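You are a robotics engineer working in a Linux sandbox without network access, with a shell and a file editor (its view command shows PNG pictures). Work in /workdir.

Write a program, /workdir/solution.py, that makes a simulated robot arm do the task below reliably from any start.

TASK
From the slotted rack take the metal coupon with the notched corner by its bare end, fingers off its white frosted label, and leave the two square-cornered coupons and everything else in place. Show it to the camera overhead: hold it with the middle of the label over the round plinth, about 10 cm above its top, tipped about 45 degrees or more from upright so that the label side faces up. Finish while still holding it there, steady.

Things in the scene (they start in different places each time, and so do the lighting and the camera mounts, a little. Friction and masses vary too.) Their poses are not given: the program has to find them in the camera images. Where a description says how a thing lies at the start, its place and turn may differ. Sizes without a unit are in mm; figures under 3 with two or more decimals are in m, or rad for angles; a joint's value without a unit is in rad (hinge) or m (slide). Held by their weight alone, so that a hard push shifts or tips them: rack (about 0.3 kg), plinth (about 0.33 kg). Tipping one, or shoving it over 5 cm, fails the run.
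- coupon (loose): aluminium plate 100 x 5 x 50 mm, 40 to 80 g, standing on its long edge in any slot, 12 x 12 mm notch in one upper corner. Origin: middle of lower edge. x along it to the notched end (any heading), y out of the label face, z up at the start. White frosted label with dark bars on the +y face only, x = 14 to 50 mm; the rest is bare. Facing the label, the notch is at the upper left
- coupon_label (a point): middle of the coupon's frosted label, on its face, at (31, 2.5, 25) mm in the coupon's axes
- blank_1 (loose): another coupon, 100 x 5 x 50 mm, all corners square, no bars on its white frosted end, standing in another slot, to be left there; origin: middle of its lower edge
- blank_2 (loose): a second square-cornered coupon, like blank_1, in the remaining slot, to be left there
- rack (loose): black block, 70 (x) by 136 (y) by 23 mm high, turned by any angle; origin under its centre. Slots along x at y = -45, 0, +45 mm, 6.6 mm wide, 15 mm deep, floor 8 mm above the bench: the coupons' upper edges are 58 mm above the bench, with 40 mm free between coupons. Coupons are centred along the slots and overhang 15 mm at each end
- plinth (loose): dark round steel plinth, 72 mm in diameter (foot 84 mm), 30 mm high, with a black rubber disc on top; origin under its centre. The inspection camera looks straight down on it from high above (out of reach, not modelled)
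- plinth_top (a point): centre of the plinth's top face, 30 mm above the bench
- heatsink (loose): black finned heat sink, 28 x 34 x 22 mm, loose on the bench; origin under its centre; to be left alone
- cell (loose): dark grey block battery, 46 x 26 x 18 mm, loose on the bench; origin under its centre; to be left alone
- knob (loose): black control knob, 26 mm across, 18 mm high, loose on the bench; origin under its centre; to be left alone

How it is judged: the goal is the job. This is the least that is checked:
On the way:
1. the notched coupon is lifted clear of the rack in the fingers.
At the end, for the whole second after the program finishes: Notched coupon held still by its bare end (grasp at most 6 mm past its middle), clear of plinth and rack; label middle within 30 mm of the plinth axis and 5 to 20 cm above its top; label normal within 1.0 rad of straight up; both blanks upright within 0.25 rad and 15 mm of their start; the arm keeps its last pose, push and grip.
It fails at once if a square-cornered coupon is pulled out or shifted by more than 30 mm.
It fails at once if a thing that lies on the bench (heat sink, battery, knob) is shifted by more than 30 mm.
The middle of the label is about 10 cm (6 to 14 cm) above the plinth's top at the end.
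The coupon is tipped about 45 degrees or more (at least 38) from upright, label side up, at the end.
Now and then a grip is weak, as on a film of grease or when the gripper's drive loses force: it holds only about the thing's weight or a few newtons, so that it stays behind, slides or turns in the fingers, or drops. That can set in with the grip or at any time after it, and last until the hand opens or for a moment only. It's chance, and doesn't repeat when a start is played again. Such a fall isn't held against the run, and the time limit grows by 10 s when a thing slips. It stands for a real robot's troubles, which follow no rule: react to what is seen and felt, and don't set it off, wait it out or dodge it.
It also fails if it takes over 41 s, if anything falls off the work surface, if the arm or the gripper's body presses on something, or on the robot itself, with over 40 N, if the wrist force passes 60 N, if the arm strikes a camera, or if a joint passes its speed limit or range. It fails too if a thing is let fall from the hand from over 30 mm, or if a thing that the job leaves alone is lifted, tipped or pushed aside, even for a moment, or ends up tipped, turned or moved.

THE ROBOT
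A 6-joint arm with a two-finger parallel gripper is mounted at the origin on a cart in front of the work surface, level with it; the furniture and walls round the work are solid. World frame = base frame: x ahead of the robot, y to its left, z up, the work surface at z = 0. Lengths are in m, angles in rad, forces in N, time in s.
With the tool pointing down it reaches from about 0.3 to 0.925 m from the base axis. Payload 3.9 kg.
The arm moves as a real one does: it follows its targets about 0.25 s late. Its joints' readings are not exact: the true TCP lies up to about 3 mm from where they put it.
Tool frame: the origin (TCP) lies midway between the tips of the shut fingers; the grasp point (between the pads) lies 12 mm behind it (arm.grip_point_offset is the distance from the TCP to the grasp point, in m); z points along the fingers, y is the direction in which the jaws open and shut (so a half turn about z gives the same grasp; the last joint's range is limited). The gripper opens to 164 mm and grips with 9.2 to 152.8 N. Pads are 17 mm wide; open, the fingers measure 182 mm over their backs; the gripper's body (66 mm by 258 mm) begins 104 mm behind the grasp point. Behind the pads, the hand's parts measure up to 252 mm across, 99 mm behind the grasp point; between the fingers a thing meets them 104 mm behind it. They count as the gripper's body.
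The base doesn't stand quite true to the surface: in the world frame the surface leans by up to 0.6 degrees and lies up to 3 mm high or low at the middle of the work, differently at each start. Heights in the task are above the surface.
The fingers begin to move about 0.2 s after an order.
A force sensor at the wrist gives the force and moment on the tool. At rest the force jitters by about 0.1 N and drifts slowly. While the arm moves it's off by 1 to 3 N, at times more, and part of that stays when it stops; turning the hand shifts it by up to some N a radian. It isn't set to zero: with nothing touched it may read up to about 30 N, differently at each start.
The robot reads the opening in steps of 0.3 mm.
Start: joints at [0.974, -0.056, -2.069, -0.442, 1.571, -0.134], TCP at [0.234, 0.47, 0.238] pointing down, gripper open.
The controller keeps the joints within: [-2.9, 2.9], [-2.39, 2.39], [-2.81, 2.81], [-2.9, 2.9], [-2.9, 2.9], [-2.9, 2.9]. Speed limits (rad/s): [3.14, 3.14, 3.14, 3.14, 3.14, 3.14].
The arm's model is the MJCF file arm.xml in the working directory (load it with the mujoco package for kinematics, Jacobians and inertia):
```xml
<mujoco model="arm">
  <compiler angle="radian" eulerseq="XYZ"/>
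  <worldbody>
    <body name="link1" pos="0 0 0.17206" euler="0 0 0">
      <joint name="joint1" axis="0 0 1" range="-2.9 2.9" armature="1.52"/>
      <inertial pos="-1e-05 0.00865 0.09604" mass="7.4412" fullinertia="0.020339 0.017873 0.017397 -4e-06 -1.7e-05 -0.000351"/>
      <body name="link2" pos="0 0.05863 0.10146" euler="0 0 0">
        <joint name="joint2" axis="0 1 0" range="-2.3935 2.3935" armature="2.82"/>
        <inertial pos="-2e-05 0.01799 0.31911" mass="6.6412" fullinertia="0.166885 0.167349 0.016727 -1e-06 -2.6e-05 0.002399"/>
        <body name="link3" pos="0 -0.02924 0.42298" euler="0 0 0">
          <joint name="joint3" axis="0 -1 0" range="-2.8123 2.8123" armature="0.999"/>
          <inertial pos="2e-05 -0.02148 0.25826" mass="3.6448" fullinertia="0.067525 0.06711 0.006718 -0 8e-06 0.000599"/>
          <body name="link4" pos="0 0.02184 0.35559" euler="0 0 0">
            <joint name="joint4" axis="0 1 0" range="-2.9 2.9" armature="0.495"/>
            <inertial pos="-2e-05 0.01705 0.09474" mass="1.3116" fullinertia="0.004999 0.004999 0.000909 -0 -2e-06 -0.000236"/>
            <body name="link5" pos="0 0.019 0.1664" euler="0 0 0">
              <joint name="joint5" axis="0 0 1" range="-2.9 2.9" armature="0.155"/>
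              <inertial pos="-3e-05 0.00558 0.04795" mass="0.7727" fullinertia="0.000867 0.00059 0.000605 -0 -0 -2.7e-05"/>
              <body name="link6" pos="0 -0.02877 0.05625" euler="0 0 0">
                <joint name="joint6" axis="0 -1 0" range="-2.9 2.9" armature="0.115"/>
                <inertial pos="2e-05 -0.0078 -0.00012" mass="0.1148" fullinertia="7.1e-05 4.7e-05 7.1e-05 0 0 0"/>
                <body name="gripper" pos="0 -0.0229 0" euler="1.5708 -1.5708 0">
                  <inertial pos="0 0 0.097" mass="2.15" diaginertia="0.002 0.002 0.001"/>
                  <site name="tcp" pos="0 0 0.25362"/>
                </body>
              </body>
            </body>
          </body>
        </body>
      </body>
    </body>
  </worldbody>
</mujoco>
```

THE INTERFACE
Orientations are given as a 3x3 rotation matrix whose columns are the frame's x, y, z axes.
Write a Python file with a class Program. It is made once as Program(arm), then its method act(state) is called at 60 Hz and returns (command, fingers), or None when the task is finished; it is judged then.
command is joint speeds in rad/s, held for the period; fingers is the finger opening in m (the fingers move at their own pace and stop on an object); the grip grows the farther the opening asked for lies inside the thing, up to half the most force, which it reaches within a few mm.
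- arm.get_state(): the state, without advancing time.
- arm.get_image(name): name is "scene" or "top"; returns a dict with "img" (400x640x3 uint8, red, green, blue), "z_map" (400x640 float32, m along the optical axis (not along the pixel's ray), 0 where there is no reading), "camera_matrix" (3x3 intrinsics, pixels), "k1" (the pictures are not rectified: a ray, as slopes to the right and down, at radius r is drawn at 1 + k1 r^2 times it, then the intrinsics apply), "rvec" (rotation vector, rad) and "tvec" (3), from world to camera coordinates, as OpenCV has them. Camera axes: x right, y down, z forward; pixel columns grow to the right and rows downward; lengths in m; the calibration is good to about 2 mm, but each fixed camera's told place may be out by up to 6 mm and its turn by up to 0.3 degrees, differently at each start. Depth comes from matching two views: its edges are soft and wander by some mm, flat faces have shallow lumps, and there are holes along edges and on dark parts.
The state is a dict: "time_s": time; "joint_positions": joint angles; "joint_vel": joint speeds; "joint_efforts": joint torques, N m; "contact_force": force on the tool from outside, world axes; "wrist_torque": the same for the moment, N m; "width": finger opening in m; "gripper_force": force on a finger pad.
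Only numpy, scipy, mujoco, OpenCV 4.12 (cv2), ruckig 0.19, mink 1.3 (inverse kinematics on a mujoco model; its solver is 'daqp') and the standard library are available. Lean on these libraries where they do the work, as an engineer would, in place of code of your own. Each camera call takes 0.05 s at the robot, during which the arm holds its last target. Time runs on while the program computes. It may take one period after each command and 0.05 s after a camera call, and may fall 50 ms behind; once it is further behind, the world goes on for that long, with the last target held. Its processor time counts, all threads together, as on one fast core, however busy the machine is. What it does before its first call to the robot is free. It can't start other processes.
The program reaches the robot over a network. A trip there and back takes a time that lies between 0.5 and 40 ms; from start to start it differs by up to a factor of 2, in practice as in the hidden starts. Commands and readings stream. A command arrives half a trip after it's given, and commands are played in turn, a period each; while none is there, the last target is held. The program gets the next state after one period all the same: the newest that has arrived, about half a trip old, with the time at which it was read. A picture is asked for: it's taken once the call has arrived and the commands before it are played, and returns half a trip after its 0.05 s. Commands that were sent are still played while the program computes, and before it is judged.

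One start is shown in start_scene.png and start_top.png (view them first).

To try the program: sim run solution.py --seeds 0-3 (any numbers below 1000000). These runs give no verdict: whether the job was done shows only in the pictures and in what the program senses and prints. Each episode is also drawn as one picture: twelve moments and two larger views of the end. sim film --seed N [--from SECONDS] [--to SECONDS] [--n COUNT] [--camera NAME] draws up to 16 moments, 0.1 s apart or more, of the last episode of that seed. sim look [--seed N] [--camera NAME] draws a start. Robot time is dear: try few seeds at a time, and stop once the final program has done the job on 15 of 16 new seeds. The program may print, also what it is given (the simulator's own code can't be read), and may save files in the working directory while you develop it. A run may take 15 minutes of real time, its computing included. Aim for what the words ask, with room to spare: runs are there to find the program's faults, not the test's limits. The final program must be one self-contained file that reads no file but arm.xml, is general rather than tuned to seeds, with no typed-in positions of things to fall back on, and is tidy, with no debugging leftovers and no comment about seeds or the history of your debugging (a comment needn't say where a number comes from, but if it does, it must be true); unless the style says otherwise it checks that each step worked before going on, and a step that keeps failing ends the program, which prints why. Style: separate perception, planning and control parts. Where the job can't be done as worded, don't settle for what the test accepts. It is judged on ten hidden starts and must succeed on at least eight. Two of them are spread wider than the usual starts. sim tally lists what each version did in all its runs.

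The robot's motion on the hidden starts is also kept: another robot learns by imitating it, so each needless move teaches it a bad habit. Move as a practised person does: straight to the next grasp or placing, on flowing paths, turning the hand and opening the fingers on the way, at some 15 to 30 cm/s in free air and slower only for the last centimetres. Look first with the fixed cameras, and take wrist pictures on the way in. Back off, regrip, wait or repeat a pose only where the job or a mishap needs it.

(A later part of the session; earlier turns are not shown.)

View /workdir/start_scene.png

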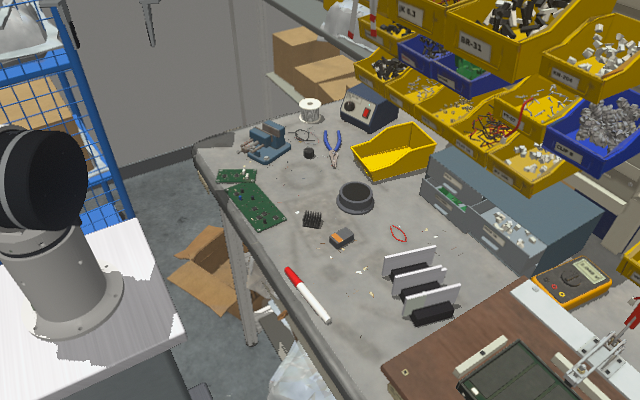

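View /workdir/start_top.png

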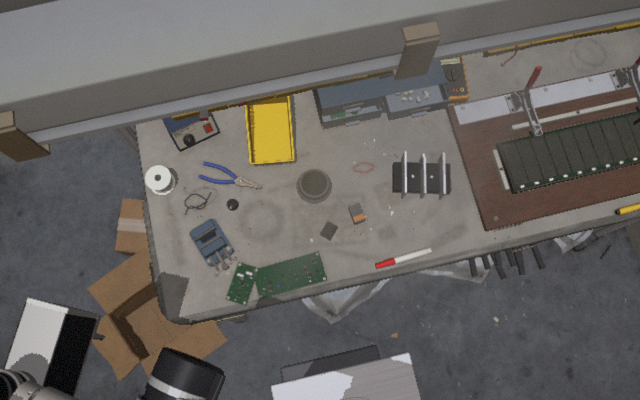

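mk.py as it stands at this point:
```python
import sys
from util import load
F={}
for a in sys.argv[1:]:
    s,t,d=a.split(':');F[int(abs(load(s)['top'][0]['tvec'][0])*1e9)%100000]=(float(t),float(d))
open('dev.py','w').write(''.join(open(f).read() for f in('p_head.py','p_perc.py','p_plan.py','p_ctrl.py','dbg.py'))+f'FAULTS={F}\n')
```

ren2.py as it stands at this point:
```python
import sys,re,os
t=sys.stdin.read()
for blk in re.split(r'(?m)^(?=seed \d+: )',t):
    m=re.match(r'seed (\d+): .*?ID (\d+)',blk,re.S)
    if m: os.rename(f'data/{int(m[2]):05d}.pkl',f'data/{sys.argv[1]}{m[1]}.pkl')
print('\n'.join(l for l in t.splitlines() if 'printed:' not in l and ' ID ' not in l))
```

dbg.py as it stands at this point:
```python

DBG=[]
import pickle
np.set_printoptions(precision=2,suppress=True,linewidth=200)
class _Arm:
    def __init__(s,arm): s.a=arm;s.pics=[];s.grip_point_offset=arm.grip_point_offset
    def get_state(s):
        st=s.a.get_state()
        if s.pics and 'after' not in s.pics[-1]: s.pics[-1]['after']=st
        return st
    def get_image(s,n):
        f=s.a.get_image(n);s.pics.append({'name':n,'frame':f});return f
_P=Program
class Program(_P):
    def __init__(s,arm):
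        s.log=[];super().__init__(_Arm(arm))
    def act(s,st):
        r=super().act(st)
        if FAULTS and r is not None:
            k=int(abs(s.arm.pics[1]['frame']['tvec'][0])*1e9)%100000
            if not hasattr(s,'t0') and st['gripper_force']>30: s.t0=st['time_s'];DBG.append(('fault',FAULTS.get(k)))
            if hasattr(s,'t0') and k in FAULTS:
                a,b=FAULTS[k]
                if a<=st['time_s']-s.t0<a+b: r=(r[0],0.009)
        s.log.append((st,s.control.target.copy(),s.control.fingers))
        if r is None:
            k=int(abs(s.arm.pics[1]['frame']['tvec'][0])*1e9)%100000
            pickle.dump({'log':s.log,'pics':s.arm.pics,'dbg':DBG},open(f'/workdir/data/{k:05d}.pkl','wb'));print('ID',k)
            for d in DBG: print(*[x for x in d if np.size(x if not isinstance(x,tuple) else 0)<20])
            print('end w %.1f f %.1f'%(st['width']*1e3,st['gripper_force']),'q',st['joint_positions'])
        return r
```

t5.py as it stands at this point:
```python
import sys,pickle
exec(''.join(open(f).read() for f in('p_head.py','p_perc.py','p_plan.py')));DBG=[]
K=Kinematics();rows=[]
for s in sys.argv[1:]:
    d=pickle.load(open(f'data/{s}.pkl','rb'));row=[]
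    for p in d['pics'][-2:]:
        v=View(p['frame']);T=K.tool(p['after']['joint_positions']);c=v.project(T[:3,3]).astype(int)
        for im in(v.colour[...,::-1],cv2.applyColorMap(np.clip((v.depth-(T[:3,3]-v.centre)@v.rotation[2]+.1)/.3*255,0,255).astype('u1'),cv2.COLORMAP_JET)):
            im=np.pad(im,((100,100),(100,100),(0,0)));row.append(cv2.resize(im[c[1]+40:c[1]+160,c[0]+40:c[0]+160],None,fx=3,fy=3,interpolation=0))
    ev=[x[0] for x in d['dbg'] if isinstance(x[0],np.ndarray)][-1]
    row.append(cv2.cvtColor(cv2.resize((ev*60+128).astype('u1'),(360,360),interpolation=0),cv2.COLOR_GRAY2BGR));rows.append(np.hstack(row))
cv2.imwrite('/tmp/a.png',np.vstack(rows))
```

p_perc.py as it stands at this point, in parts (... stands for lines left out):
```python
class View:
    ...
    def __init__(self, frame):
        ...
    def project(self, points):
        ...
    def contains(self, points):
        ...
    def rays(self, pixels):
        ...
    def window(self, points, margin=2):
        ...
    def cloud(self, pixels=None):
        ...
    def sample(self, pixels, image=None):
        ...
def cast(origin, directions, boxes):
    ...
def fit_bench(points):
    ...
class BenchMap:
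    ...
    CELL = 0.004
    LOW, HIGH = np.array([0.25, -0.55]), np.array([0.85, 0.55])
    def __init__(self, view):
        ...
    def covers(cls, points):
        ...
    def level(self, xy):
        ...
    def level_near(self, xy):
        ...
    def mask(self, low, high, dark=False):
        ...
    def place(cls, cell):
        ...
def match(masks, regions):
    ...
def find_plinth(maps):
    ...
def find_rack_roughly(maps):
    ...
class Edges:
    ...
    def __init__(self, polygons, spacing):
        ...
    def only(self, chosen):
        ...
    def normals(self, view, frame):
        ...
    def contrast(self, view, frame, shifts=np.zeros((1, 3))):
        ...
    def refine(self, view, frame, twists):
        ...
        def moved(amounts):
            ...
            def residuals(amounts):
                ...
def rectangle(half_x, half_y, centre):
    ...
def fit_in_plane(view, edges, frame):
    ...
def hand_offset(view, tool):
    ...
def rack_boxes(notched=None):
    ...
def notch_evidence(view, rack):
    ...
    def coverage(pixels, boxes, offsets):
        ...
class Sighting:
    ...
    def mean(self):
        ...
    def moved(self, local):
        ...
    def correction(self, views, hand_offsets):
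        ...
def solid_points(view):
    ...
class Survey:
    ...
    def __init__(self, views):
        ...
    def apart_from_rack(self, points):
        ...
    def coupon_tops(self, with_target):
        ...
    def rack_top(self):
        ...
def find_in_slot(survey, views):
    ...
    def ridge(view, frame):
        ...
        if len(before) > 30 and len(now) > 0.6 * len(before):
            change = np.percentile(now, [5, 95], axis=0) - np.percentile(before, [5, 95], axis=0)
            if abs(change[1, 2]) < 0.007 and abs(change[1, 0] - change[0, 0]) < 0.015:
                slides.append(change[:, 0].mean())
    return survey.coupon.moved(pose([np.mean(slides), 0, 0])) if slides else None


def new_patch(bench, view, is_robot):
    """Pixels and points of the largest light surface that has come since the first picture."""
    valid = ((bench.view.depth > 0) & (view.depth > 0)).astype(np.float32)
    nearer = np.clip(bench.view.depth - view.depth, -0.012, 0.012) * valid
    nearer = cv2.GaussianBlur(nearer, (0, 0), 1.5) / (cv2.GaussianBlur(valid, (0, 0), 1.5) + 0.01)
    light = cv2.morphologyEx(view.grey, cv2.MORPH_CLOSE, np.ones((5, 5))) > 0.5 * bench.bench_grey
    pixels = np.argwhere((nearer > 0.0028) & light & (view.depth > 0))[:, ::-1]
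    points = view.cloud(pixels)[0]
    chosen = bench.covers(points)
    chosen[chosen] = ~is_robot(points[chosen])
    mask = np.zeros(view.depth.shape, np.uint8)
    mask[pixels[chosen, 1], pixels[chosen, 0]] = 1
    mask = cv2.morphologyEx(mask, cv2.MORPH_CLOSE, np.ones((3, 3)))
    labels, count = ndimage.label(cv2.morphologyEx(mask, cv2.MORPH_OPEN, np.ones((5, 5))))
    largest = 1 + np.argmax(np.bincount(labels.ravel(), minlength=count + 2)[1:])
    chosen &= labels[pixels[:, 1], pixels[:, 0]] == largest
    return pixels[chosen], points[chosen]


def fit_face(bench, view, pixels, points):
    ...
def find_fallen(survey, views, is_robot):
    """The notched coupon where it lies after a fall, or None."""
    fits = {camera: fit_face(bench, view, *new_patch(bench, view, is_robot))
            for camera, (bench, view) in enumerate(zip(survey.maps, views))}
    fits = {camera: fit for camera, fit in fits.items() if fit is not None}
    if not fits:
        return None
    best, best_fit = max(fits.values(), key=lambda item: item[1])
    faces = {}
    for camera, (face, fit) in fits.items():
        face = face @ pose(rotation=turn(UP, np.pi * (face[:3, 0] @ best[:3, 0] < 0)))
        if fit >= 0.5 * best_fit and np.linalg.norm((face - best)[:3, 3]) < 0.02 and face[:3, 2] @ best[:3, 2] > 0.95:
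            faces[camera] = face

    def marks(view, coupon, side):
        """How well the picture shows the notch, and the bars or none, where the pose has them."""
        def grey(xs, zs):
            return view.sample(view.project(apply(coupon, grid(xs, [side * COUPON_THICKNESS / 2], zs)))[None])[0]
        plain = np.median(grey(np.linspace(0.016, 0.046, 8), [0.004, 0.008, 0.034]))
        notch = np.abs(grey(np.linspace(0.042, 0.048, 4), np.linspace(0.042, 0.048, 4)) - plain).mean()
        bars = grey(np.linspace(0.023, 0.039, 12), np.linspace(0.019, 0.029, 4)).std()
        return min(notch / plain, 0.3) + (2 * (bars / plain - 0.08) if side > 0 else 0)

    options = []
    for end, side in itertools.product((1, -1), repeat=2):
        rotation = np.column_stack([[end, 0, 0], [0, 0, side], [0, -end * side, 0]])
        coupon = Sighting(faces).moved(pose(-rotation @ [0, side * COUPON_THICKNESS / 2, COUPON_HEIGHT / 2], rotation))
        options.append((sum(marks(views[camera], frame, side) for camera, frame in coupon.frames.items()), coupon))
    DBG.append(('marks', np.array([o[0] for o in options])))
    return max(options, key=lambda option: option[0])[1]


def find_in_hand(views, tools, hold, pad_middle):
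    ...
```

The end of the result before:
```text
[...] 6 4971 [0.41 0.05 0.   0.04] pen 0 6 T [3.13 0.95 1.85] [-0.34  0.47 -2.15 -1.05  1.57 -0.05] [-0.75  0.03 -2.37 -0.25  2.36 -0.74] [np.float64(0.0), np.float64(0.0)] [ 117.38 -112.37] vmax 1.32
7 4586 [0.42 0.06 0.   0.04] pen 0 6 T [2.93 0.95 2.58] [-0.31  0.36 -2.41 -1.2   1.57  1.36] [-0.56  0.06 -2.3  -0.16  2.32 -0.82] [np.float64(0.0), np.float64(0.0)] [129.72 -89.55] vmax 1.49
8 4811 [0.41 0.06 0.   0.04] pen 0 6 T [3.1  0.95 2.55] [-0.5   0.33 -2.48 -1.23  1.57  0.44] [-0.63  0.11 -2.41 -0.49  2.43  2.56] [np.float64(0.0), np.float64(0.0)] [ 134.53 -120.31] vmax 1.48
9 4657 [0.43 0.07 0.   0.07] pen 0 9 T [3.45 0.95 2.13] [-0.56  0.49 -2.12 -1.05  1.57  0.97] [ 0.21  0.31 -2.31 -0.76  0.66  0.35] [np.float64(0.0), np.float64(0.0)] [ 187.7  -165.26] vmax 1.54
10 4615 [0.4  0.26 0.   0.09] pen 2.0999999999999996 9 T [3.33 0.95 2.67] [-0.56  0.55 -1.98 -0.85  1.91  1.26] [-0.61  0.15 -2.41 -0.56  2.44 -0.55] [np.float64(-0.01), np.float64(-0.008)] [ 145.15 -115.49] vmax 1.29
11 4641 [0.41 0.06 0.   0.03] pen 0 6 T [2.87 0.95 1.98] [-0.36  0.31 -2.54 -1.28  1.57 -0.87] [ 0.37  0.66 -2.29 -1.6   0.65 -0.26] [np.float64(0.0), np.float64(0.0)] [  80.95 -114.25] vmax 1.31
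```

```bash
cd /workdir; python mk.py 1:0.1:0.7 2:1.3:0.5 4:1.9:0.5 3:1.3:0.5; sim run dev.py --seeds 1-4 | python ren2.py f
```

```text
seed 1: stopped at 0.12 s: the program stopped with an error, or used up its computing time (0.12 s)
  peaks (forces smoothed over 0.04 s; joint_speed as a share of its limit): {'wrist_N': 0.02, 'joint_speed': 0.0}
    Traceback (most recent call last):
      File "/workdir/dev.py", line 1160, in act
        k=int(abs(s.arm.pics[1]['frame']['tvec'][0])*1e9)%100000
                  ^^^^^
    AttributeError: 'Program' object has no attribute 'arm'
seed 2: stopped at 0.12 s: the program stopped with an error, or used up its computing time (0.12 s)
  peaks (forces smoothed over 0.04 s; joint_speed as a share of its limit): {'wrist_N': 0.03, 'joint_speed': 0.0}
    Traceback (most recent call last):
      File "/workdir/dev.py", line 1160, in act
        k=int(abs(s.arm.pics[1]['frame']['tvec'][0])*1e9)%100000
                  ^^^^^
    AttributeError: 'Program' object has no attribute 'arm'
seed 3: stopped at 0.14 s: the program stopped with an error, or used up its computing time (0.14 s)
  peaks (forces smoothed over 0.04 s; joint_speed as a share of its limit): {'wrist_N': 0.05, 'joint_speed': 0.0}
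    Traceback (most recent call last):
      File "/workdir/dev.py", line 1160, in act
        k=int(abs(s.arm.pics[1]['frame']['tvec'][0])*1e9)%100000
                  ^^^^^
    AttributeError: 'Program' object has no attribute 'arm'
seed 4: stopped at 0.14 s: the program stopped with an error, or used up its computing time (0.14 s)
  peaks (forces smoothed over 0.04 s; joint_speed as a share of its limit): {'wrist_N': 0.04, 'joint_speed': 0.0}
    Traceback (most recent call last):
      File "/workdir/dev.py", line 1160, in act
        k=int(abs(s.arm.pics[1]['frame']['tvec'][0])*1e9)%100000
                  ^^^^^
    AttributeError: 'Program' object has no attribute 'arm'
4 run
```

```bash
cd /workdir; sed -i 's/s.log=\[\];super().__init__(_Arm(arm))/s.log=[];s.arm=_Arm(arm);super().__init__(s.arm)/' dbg.py; python mk.py 1:0.1:0.7 2:1.3:0.5 4:1.9:0.5 3:1.3:0.5; wc -l p_*.py; sim run dev.py --seeds 1-4 | python ren2.py f
```

```text
  228 p_ctrl.py
   66 p_head.py
   26 p_kin.py
  537 p_perc.py
  309 p_plan.py
 1166 total
seed 1: ran (17.64 s, 0.7 s of it while the program computed)
  peaks (forces smoothed over 0.04 s; joint_speed as a share of its limit): {'wrist_N': 3.55, 'joint_speed': 0.3}
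    Attempt 1: the coupon slipped out of the fingers.
    notch (1, 1) 184.72409770290304 -159.24842501586116 (np.float32(0.7855319), np.float32(0.93172246))
    approach room 0.0
    corr [ 0.22 -0.29  3.55] [False, False] 0
    depart room 0.0
    fault (0.1, 0.7)
    depart room 0.0
    found True [ 0.49 -0.28  0.01] [-0.92  0.38  0.  ] [-0.38 -0.92  0.  ] [0, 1]
    approach room 0.0
    corr [ 0.08 -0.3   3.67] [False, False] 0
    depart room 0.0
    1.232083981513977
    inhand 1.5000000000000013 [-0.04 -0.36 -1.53] [0. 0. 0.] [-20.  -0.  35.]
    end w 4.5 f 76.4 q [ 0.25  0.55 -2.2  -1.2   0.63 -0.02]
seed 2: ran (11.75 s, 0.6 s of it while the program computed)
  peaks (forces smoothed over 0.04 s; joint_speed as a share of its limit): {'wrist_N': 3.8, 'joint_speed': 0.41}
    Attempt 1: the coupon slipped out of the fingers.
    Stopped: there is no free way to the coupon.
    notch (0, -1) 107.05730589222759 -95.21467387804651 (np.float32(0.9072997), np.float32(0.8721547))
    approach room 0.0
    corr [-0.82 -0.07 -0.98] [False, False] 0
    depart room 0.0
    fault (1.3, 0.5)
    depart room 0.0
    patch 1025 [ 0.6  -0.04  0.01] [-0.03  0.19  0.98] [ 76.83 128.57]
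    patch 1378 [ 0.6  -0.06  0.02] [ 0.08 -0.09  0.99] [ 82.53 189.74]
    patch 889 [ 0.59 -0.05  0.01] [-0.13  0.29  0.95] [ 58.91 142.96]
    patch 1036 [ 0.6  -0.05  0.02] [-0.08  0.08  0.99] [ 59.91 109.73]
    fit 0.8437062
    marks [-0.1   0.3  -0.12  0.04]
    found False [ 0.59 -0.03  0.01] [-0.83 -0.56 -0.03] [ 0.08 -0.08 -0.99] [1]
    approach room -inf
    end w 35.9 f 0.0 q [ 0.64 -0.07 -2.09 -0.46  1.53 -0.4 ]
seed 3: ran (11.7 s, 0.43 s of it while the program computed)
  peaks (forces smoothed over 0.04 s; joint_speed as a share of its limit): {'wrist_N': 2.0, 'joint_speed': 0.27}
    Attempt 1: the coupon slipped out of the fingers.
    Stopped: there is no free way to the coupon.
    notch (0, 1) 119.18965842872683 -109.76038111369597 (np.float32(0.8799338), np.float32(0.9106073))
    approach room 0.0
    corr [-1.15  3.85  2.5 ] [False, False] 0
    depart room 0.0
    fault (1.3, 0.5)
    depart room 0.0
    patch 1023 [ 0.52 -0.08 -0.  ] [0. 0. 1.] [91.78 98.19]
    patch 443 [ 0.53 -0.07 -0.  ] [0. 0. 1.] [46.63 68.95]
    patch 812 [ 0.51 -0.08 -0.  ] [0. 0. 1.] [ 55.34 108.66]
    fit 0.8007369
    patch 873 [ 0.5  -0.11 -0.  ] [0. 0. 1.] [ 57.57 178.38]
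    marks [-0.14  0.01 -0.14  0.3 ]
    found False [ 0.53 -0.09 -0.  ] [0.7  0.71 0.  ] [-0.  0. -1.] [0]
    approach room -inf
    end w 35.9 f 0.0 q [ 0.52 -0.07 -2.07 -0.4   1.6  -0.86]
seed 4: ran (12.46 s, 0.63 s of it while the program computed)
  peaks (forces smoothed over 0.04 s; joint_speed as a share of its limit): {'wrist_N': 3.17, 'joint_speed': 0.34}
    Attempt 1: the coupon slipped out of the fingers.
    Stopped: there is no free way to the coupon.
    notch (1, -1) 194.07804890907607 -110.80058926825846 (np.float32(0.8485302), np.float32(0.89502114))
    approach room 0.0
    corr [5.35 1.99 1.06] [False, False] 0
    depart room 0.0
    fault (1.9, 0.5)
    depart room 0.0
    patch 821 [0.58 0.06 0.02] [-0.14  0.33  0.93] [ 92.06 154.39]
    patch 923 [0.6  0.06 0.02] [0.29 0.15 0.95] [56.69 95.78]
    fit 0.7303729
    marks [0.46 0.07 0.15 0.03]
    found False [0.62 0.04 0.01] [-0.65 -0.7   0.31] [0.29 0.15 0.95] [1]
    approach room -inf
    end w 35.9 f 0.0 q [ 0.68 -0.06 -2.07 -0.44  1.53  0.11]
seed 1 drawn, picture: /workdir/pics/film_28_1.png
seed 2 drawn, picture: /workdir/pics/film_28_2.png
seed 3 drawn, picture: /workdir/pics/film_28_3.png
seed 4 drawn, picture: /workdir/pics/film_28_4.png
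4 run
```

```bash
cd /workdir; cat > t6.py <<'E'
import sys,pickle
exec(''.join(open(f).read() for f in('p_head.py','p_perc.py','p_plan.py')));DBG=[]
np.set_printoptions(precision=3,suppress=True,linewidth=200)
K=Kinematics();P=Planner(K);rows=[]
for a in sys.argv[1:]:
    s,i=a.split(':');i=int(i)
    d=pickle.load(open(f'data/{s}.pkl','rb'));row=[];pics=d['pics']
    S=Survey([View(p['frame']) for p in pics[:2]]);pp=pics[2*i:2*i+2];V=[View(p['frame']) for p in pp];q=pp[1]['after']['joint_positions'];DBG.clear()
    isr=lambda p:P.is_robot(p,q)
    c=find_fallen(S,V,isr);print(s,*DBG,sep='\n  ')
    cen=S.plinth_top if c is None else c.mean()[:3,3]
    for k,(v,p) in enumerate(zip(V,pp)):
        c0=v.project(cen).astype(int);m=p['frame']['img'][...,::-1].copy();px=new_patch(S.maps[k],v,isr)[0]
        dm=cv2.applyColorMap(np.clip((S.maps[k].view.depth-v.depth+.01)/.03*255,0,255).astype('u1'),cv2.COLORMAP_JET);dm[px[:,1],px[:,0]]//=2
        for im in(m,dm):
            im=np.pad(im,((100,100),(100,100),(0,0)));im=cv2.resize(im[c0[1]+40:c0[1]+160,c0[0]+40:c0[0]+160],None,fx=4,fy=4,interpolation=0)
            if c is not None and k in c.frames:
                o=np.array([[-50,0,0],[50,0,0],[50,0,38],[38,0,38],[38,0,50],[-50,0,50]])/1e3+[0,.0025*np.sign(c.frames[k][2,1]),0]
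                cv2.polylines(im,[((v.project(apply(c.frames[k],o))-c0+60.5)*4).astype(np.int32)],True,(255,0,255))
            row.append(im)
    rows.append(np.hstack(row))
cv2.imwrite('/tmp/a.png',np.vstack(rows))
E
python t6.py f2:3 f3:3 f4:2
```

View /tmp/a.png

```text
f2
  ('patch', 889, array([ 0.592, -0.049,  0.011]), array([-0.128,  0.292,  0.948]), array([ 58.909, 142.956]))
  ('patch', 1036, array([ 0.602, -0.055,  0.017]), array([-0.084,  0.075,  0.994]), array([ 59.906, 109.729]))
  ('fit', np.float32(0.8437062))
  ('marks', array([-0.1  ,  0.3  , -0.121,  0.045]))
f3
  ('patch', 812, array([ 0.513, -0.076, -0.   ]), array([0., 0., 1.]), array([ 55.341, 108.664]))
  ('fit', np.float32(0.8007369))
  ('patch', 873, array([ 0.496, -0.111, -0.003]), array([0., 0., 1.]), array([ 57.574, 178.378]))
  ('marks', array([-0.141,  0.014, -0.14 ,  0.3  ]))
f4
  ('patch', 821, array([0.578, 0.064, 0.018]), array([-0.141,  0.334,  0.932]), array([ 92.058, 154.385]))
  ('patch', 923, array([0.603, 0.059, 0.017]), array([0.288, 0.146, 0.946]), array([56.69 , 95.784]))
  ('fit', np.float32(0.7303729))
  ('marks', array([0.458, 0.071, 0.146, 0.028], dtype=float32))
```

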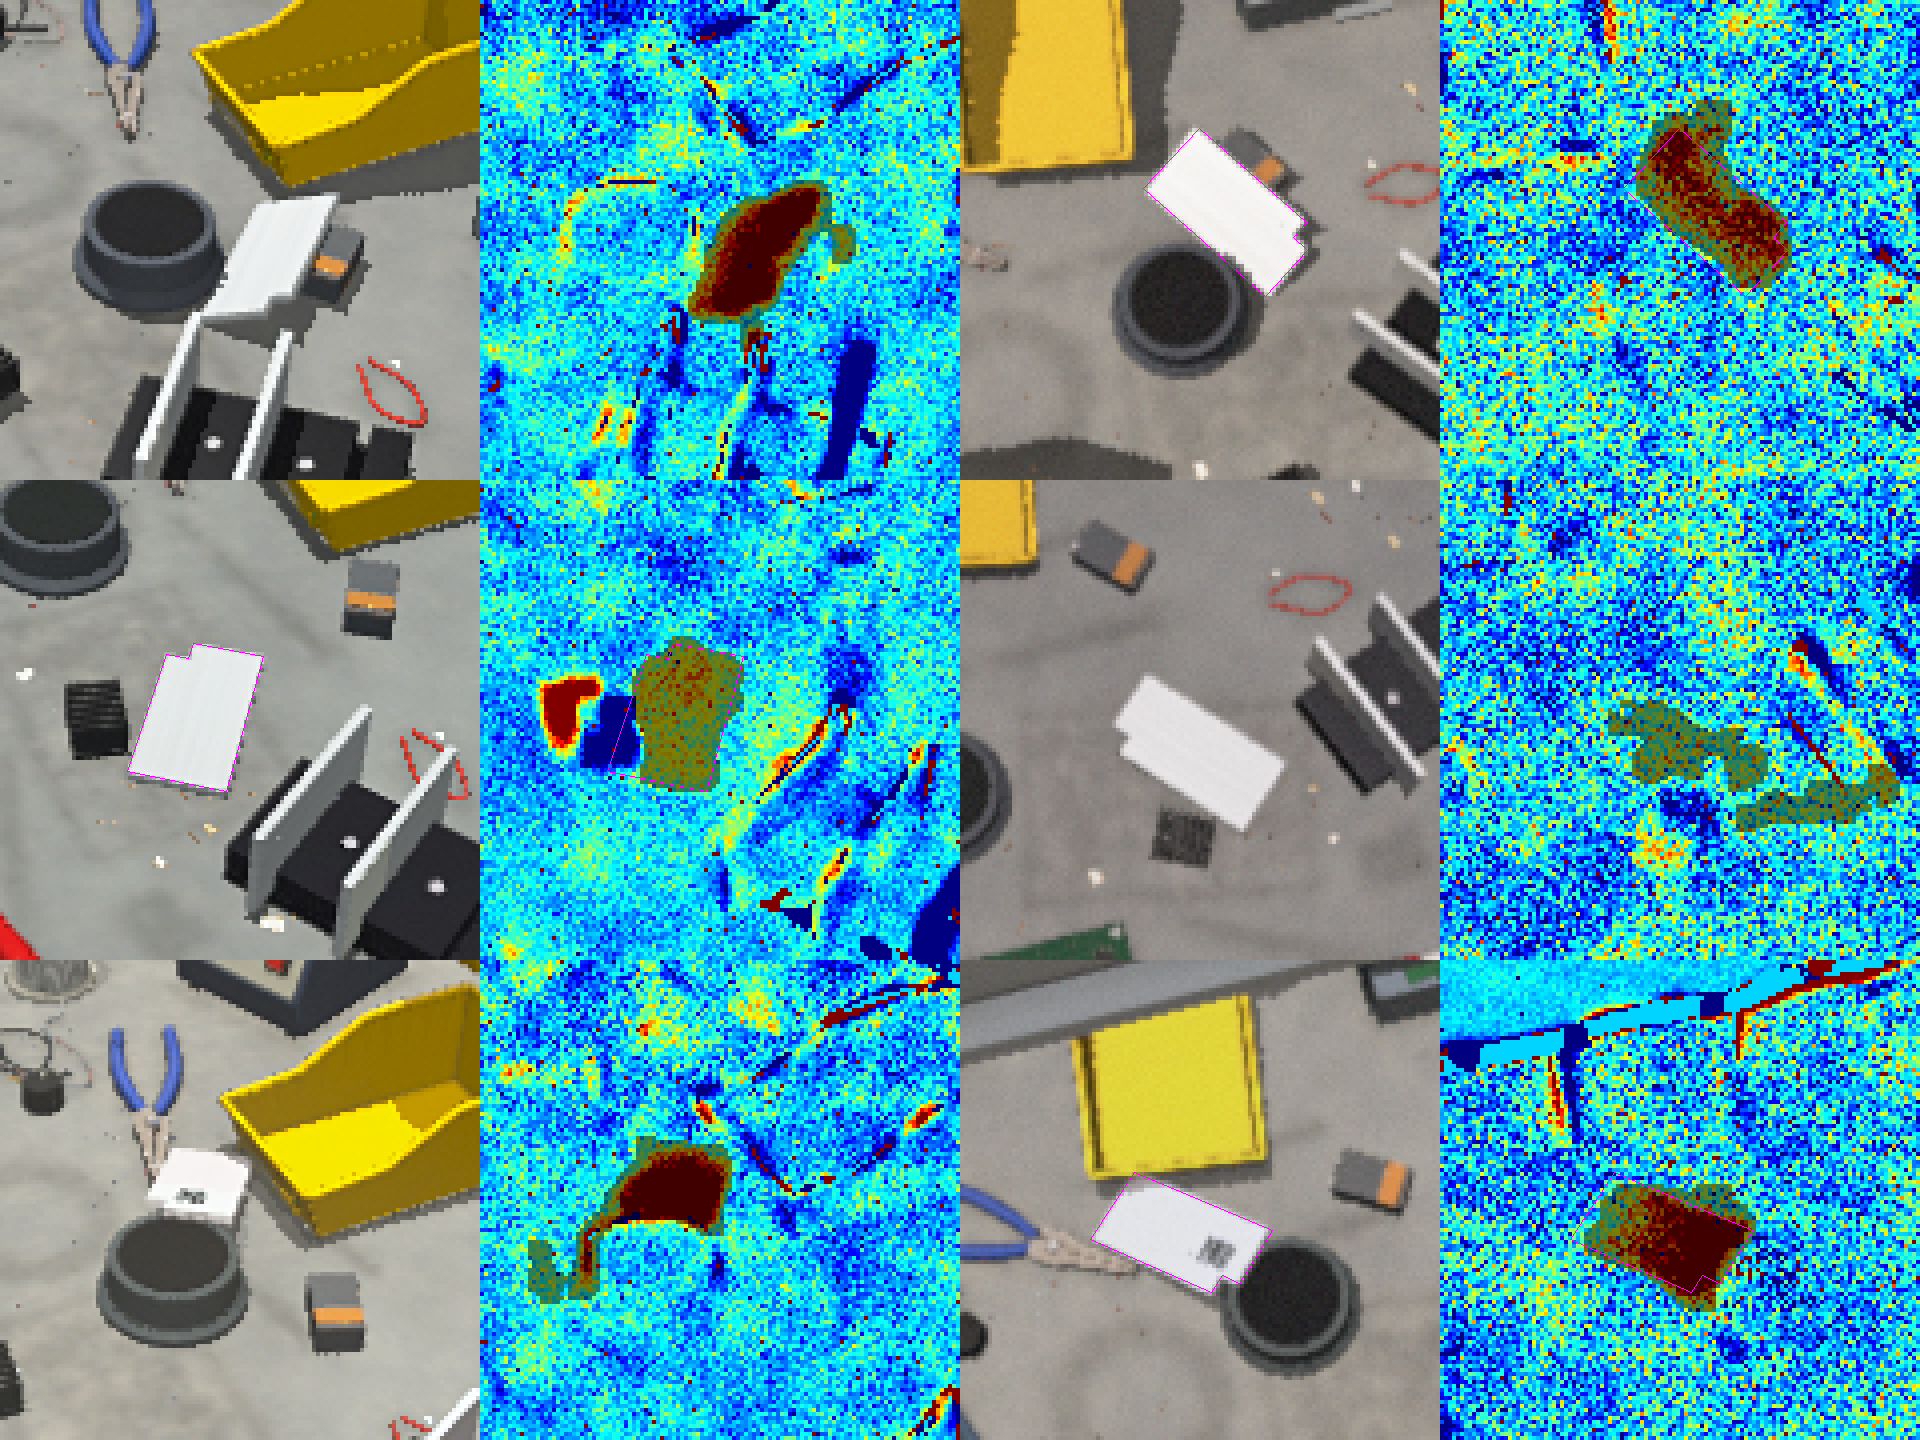

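```bash
cd /workdir; cat > ed.py <<'E'
class F:
    def __init__(s,p): s.p=p;s.s=open(p).read()
    def __enter__(s): return s
    def __exit__(s,t,*a):
        if t is None: open(s.p,'w').write(s.s)
    def rep(s,a,b):
        assert a in s.s,a
        s.s=s.s.replace(a,b)
    def between(s,a,b,new):
        i=s.s.index(a);j=s.s.index(b,i) if b else len(s.s)
        s.s=s.s[:i]+new+s.s[j:]
E
python - <<'E'
from ed import F
with F('p_perc.py') as f:
    f.between('def new_patch','    points = view.cloud(pixels)[0]\n    chosen','''def brighter(before, view):
    gain = np.median((view.grey[::4, ::4] + 1) / (before.grey[::4, ::4] + 1))
    return view.grey > 1.15 * gain * before.grey + 8


def nearer(before, view):
    valid = ((before.depth > 0) & (view.depth > 0)).astype(np.float32)
    gained = np.clip(before.depth - view.depth, -0.012, 0.012) * valid
    return cv2.GaussianBlur(gained, (0, 0), 1.5) > 0.004 * (cv2.GaussianBlur(valid, (0, 0), 1.5) + 0.01)


def new_patch(bench, view, changed, is_robot):
    """Pixels and points of the largest patch on the bench that has changed since the first picture."""
    pixels = np.argwhere(changed(bench.view, view) & (view.depth > 0))[:, ::-1]
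''')
    f.between('    fits = {camera: fit_face','    if not fits:','''    fits = {}
    for camera, (bench, view) in enumerate(zip(survey.maps, views)):
        for changed in (brighter, nearer):
            fit = fit_face(bench, view, *new_patch(bench, view, changed, is_robot))
            if fit is not None:
                fits[camera] = fit
                break
''')
with F('t6.py') as f:
    f.rep("new_patch(S.maps[k],v,isr)","new_patch(S.maps[k],v,brighter,isr)")
    f.rep("    cen=S","""    if c is not None:
        cp=c.mean();tg=S.plinth_top+.1*UP
        pts=S.apart_from_rack(np.vstack([solid_points(v) for v in V]));pts=pts[~isr(pts)];pts=pts[box_distance(apply(np.linalg.inv(cp),pts),COUPON_BOX)>.008]
        O=Obstacles(np.vstack([pts,S.coupon_tops(False),S.rack_top()]))
        for g in fallen_grasps(cp,O):
            e=P.reach(pose(g.entry)@g.tool,q)
            print('   g',g.penalty,g.opening,g.tool[:3,2],'body %.3f'%O.body_room(g.tool),e,None if e is None else ('%.3f'%O.arm_room(K.joint_centres(e)),len(P.show_poses(e,np.linalg.inv(g.tool)@cp,tg,O,g.width,30))))
    cen=S""")
E
python t6.py f2:3 f3:3 f4:2; python mk.py; sim run dev.py --seeds 12-17 | python ren2.py r
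```

```text
f2
  ('patch', 538, array([ 0.594, -0.051,  0.014]), array([-0.251,  0.356,  0.9  ]), array([ 50.946, 101.98 ]))
  ('fit', np.float32(0.9186998))
  ('patch', 814, array([ 0.604, -0.051,  0.019]), array([-0.232,  0.297,  0.926]), array([52.216, 98.856]))
  ('fit', np.float32(0.8325667))
  ('marks', array([-0.275,  0.6  , -0.233,  0.036]))
   g 0 0.076 [-0.481 -0.667 -0.569] body -0.056 [ 0.148  0.805 -1.268  0.288  0.941 -0.012] ('-0.045', 0)
   g 0 0.076 [-0.481 -0.667 -0.569] body -0.056 None None
   g 1 0.064 [-0.481 -0.667 -0.569] body -0.056 [ 0.148  0.805 -1.268  0.288  0.941 -0.012] ('-0.045', 0)
   g 1 0.064 [-0.481 -0.667 -0.569] body -0.056 None None
   g 4 0.076 [-0.578 -0.677 -0.456] body -0.054 [ 0.146  0.96  -0.981  0.605  0.946  0.096] ('-0.078', 2)
   g 4 0.076 [-0.578 -0.677 -0.456] body -0.054 None None
   g 5 0.064 [-0.578 -0.677 -0.456] body -0.054 [ 0.146  0.96  -0.981  0.605  0.946  0.096] ('-0.078', 2)
   g 5 0.064 [-0.578 -0.677 -0.456] body -0.054 None None
   g 8 0.076 [-0.334 -0.632 -0.7  ] body -0.036 [ 0.142  0.651 -1.583 -0.123  0.954 -0.162] ('-0.046', 0)
   g 8 0.076 [-0.334 -0.632 -0.7  ] body -0.036 None None
   g 9 0.064 [-0.334 -0.632 -0.7  ] body -0.036 [ 0.142  0.651 -1.583 -0.123  0.954 -0.162] ('-0.046', 0)
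   g 9 0.064 [-0.334 -0.632 -0.7  ] body -0.036 None None
   g 12 0.076 [-0.049 -0.51  -0.859] body -0.008 [ 0.102  0.52  -2.014 -0.847  1.044 -0.426] ('-0.017', 0)
   g 12 0.076 [-0.049 -0.51  -0.859] body -0.008 [ 0.102  0.52  -2.014 -0.847  1.045  2.716] ('-0.017', 0)
   g 13 0.064 [-0.049 -0.51  -0.859] body -0.008 [ 0.102  0.52  -2.014 -0.847  1.044 -0.426] ('-0.017', 0)
   g 13 0.064 [-0.049 -0.51  -0.859] body -0.008 [ 0.102  0.52  -2.014 -0.847  1.045  2.716] ('-0.017', 0)
f3
  ('patch', 908, array([ 0.507, -0.075, -0.   ]), array([0., 0., 1.]), array([ 62.85, 100.64]))
  ('fit', np.float32(0.80081004))
  ('patch', 906, array([ 0.511, -0.083, -0.003]), array([0., 0., 1.]), array([ 60.484, 102.186]))
  ('fit', np.float32(0.8193795))
  ('marks', array([-0.278,  0.038, -0.274,  0.6  ]))
   g 1 0.064 [ 0.552  0.556 -0.622] body -0.025 [-0.859  0.649 -2.675 -1.656  2.467  1.447] ('-0.044', 0)
   g 1 0.064 [ 0.552  0.556 -0.622] body -0.025 [-0.859  0.648 -2.675 -1.656  2.467 -1.694] ('-0.044', 5)
   g 3 0.064 [-0.552 -0.556 -0.622] body -0.007 [ 0.004  0.579 -1.732 -0.013  0.984  2.586] ('-0.005', 0)
   g 3 0.064 [-0.552 -0.556 -0.622] body -0.007 [ 0.004  0.579 -1.732 -0.013  0.984 -0.556] ('-0.005', 0)
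   g 5 0.064 [ 0.611  0.615 -0.498] body -0.028 [-0.921  0.678 -2.663 -1.533  2.604  1.297] ('-0.041', 2)
   g 5 0.064 [ 0.611  0.615 -0.498] body -0.028 [-0.921  0.677 -2.663 -1.533  2.604 -1.845] ('-0.041', 6)
   g 7 0.064 [-0.611 -0.615 -0.498] body -0.015 [ 0.03   0.683 -1.572  0.218  0.931  2.701] ('0.000', 3)
   g 7 0.064 [-0.611 -0.615 -0.498] body -0.015 [ 0.03   0.683 -1.572  0.218  0.931 -0.441] ('0.000', 2)
   g 9 0.064 [ 0.454  0.457 -0.765] body -0.005 [-0.757  0.561 -2.661 -1.672  2.271  1.604] ('-0.040', 1)
   g 9 0.064 [ 0.454  0.457 -0.765] body -0.005 [-0.757  0.561 -2.661 -1.672  2.271 -1.538] ('-0.040', 3)
   g 11 0.064 [-0.454 -0.457 -0.765] body 0.000 [-0.044  0.467 -1.921 -0.302  1.074  2.442] ('0.000', 0)
   g 11 0.064 [-0.454 -0.457 -0.765] body 0.000 [-0.044  0.467 -1.921 -0.302  1.074 -0.699] ('0.000', 0)
   g 13 0.064 [ 0.242  0.243 -0.939] body 0.000 [-0.546  0.395 -2.573 -1.482  1.911  1.822] ('-0.014', 0)
   g 13 0.064 [ 0.242  0.243 -0.939] body 0.000 [-0.546  0.395 -2.573 -1.483  1.911 -1.32 ] ('-0.014', 0)
   g 15 0.064 [-0.242 -0.243 -0.939] body 0.000 [-0.165  0.343 -2.197 -0.761  1.287  2.218] ('0.000', 0)
   g 15 0.064 [-0.242 -0.243 -0.939] body 0.000 [-0.165  0.343 -2.197 -0.761  1.287 -0.924] ('0.000', 0)
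   g 17 0.064 [-0. -0. -1.] body 0.000 [-0.336  0.32  -2.416 -1.165  1.571  2.017] ('0.000', 0)
   g 17 0.064 [-0. -0. -1.] body 0.000 [-0.336  0.32  -2.416 -1.165  1.571 -1.124] ('0.000', 0)
f4
  ('patch', 296, array([0.605, 0.057, 0.025]), array([0.211, 0.23 , 0.95 ]), array([ 47.994, 106.341]))
  ('fit', np.float32(0.80353546))
  ('patch', 699, array([0.605, 0.057, 0.018]), array([0.245, 0.216, 0.945]), array([ 48.271, 105.519]))
  ('fit', np.float32(0.71737045))
  ('marks', array([0.946, 0.142, 0.29 , 0.03 ], dtype=float32))
   g 2 0.076 [-0.44  -0.444 -0.781] body -0.057 [ 0.191  0.756 -1.286  0.113  1.211  2.638] ('-0.077', 12)
   g 2 0.076 [-0.44  -0.444 -0.781] body -0.057 [ 0.191  0.756 -1.286  0.113  1.211 -0.504] ('-0.077', 12)
seed 12: ran (10.07 s, 0.92 s of it while the program computed)
  peaks (forces smoothed over 0.04 s; joint_speed as a share of its limit): {'wrist_N': 3.72, 'joint_speed': 0.47}
    notch (1, -1) 166.70356060666796 -100.6704479040901 (np.float32(0.8838161), np.float32(0.90369844))
    approach room -0.004385095030388319
    corr [-0.13  1.86  3.6 ] [False, True] 1
    depart room -0.0027338572984521997
    1.174655740737915
    inhand 1.5000000000000013 [-0.29 -0.27 -1.76] [0. 0. 0.] [-20.  -0.  35.]
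    end w 4.5 f 76.4 q [ 0.33  0.37 -2.43 -1.14  0.63  0.12]
seed 13: ran (9.72 s, 0.59 s of it while the program computed)
  peaks (forces smoothed over 0.04 s; joint_speed as a share of its limit): {'wrist_N': 2.26, 'joint_speed': 0.4}
    notch (1, -1) 201.2666283219363 -187.17711602198028 (np.float32(0.85355705), np.float32(0.9400691))
    approach room 0.0
    corr [-0.56  1.31 -1.59] [False, False] 0
    depart room 0.0
    0.7192253108024597
    inhand 1.0000000000000044 [-0.45  0.29  0.15] [0. 0. 0.] [-20.    0.   37.5]
    end w 4.5 f 76.4 q [-0.67  0.18 -2.28 -0.38  2.41 -0.63]
seed 14: ran (16.75 s, 0.5 s of it while the program computed)
  peaks (forces smoothed over 0.04 s; joint_speed as a share of its limit): {'wrist_N': 3.7, 'joint_speed': 0.37}
    Attempt 1: the coupon slipped out of the fingers.
    notch (2, 1) 132.0469620845187 -99.40450031559016 (np.float32(0.75272244), np.float32(0.9361806))
    approach room 0.0
    corr [ 1.03 -2.95 -0.92] [False, False] 0
    depart room 0.0
    depart room 0.0
    found True [ 0.54 -0.25  0.01] [-0.93  0.37  0.  ] [-0.37 -0.93  0.  ] [0, 1]
    approach room 0.0
    corr [ 0.95 -2.95 -1.05] [False, False] 0
    depart room 0.0
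    1.222720687866211
    inhand 1.5000000000000013 [-0.7  -0.48 -1.59] [0. 0. 0.] [-20.  -0.  35.]
    end w 4.5 f 76.4 q [ 0.22  0.39 -2.14 -0.67  0.66  0.36]
seed 15: ran (10.29 s, 0.67 s of it while the program computed)
  peaks (forces smoothed over 0.04 s; joint_speed as a share of its limit): {'wrist_N': 3.57, 'joint_speed': 0.35}
    notch (0, -1) 155.589829783511 -109.45562628059668 (np.float32(0.8981311), np.float32(0.8787786))
    approach room 0.0
    corr [-0.28  3.64  3.02] [False, False] 0
    depart room 0.0
    1.2023714418411255
    inhand 0.9999999999999974 [-0.61  1.52 -0.05] [0. 0. 0.] [-20.   -0.   37.5]
    1.2025551180022656
    inhand 7.36783902325293 [-5.79  4.04  4.35] [-0.  8. -0.] [-19.42  -0.    37.42]
    end w 4.5 f 76.4 q [ 0.32  0.69 -2.29 -1.68  0.65 -0.33]
seed 16: ran (9.63 s, 0.63 s of it while the program computed)
  peaks (forces smoothed over 0.04 s; joint_speed as a share of its limit): {'wrist_N': 2.32, 'joint_speed': 0.46}
    notch (1, -1) 171.1643227977903 -120.35568759588114 (np.float32(0.85243887), np.float32(0.9199782))
    approach room 0.0
    corr [-0.76  1.8  -0.11] [False, False] 0
    depart room 0.0
    0.5868907208442689
    inhand 0.9999999999999974 [-0.86  0.19  0.05] [0. 0. 0.] [-20.   -0.   37.5]
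    end w 4.5 f 76.4 q [-0.8   0.09 -2.27 -0.18  2.34 -0.79]
seed 17: ran (9.31 s, 0.4 s of it while the program computed)
  peaks (forces smoothed over 0.04 s; joint_speed as a share of its limit): {'wrist_N': 2.09, 'joint_speed': 0.38}
    notch (2, -1) 165.69218509218462 -156.78777332318822 (np.float32(0.8658082), np.float32(0.9410714))
    approach room 0.0
    corr [ 0.63 -1.05  2.25] [False, False] 0
    depart room 0.0
    0.6790531862800584
    inhand 2.692582403567227 [-3.08  1.64  0.01] [0. 0. 0.] [-22.5  -0.   37.5]
    end w 4.5 f 76.4 q [-0.81  0.14 -2.44 -0.64  2.46 -0.47]
seed 12 drawn, picture: /workdir/pics/film_34_12.png
seed 13 drawn, picture: /workdir/pics/film_34_13.png
seed 14 drawn, picture: /workdir/pics/film_34_14.png
seed 15 drawn, picture: /workdir/pics/film_34_15.png
seed 16 drawn, picture: /workdir/pics/film_34_16.png
seed 17 drawn, picture: /workdir/pics/film_34_17.png
6 run
```

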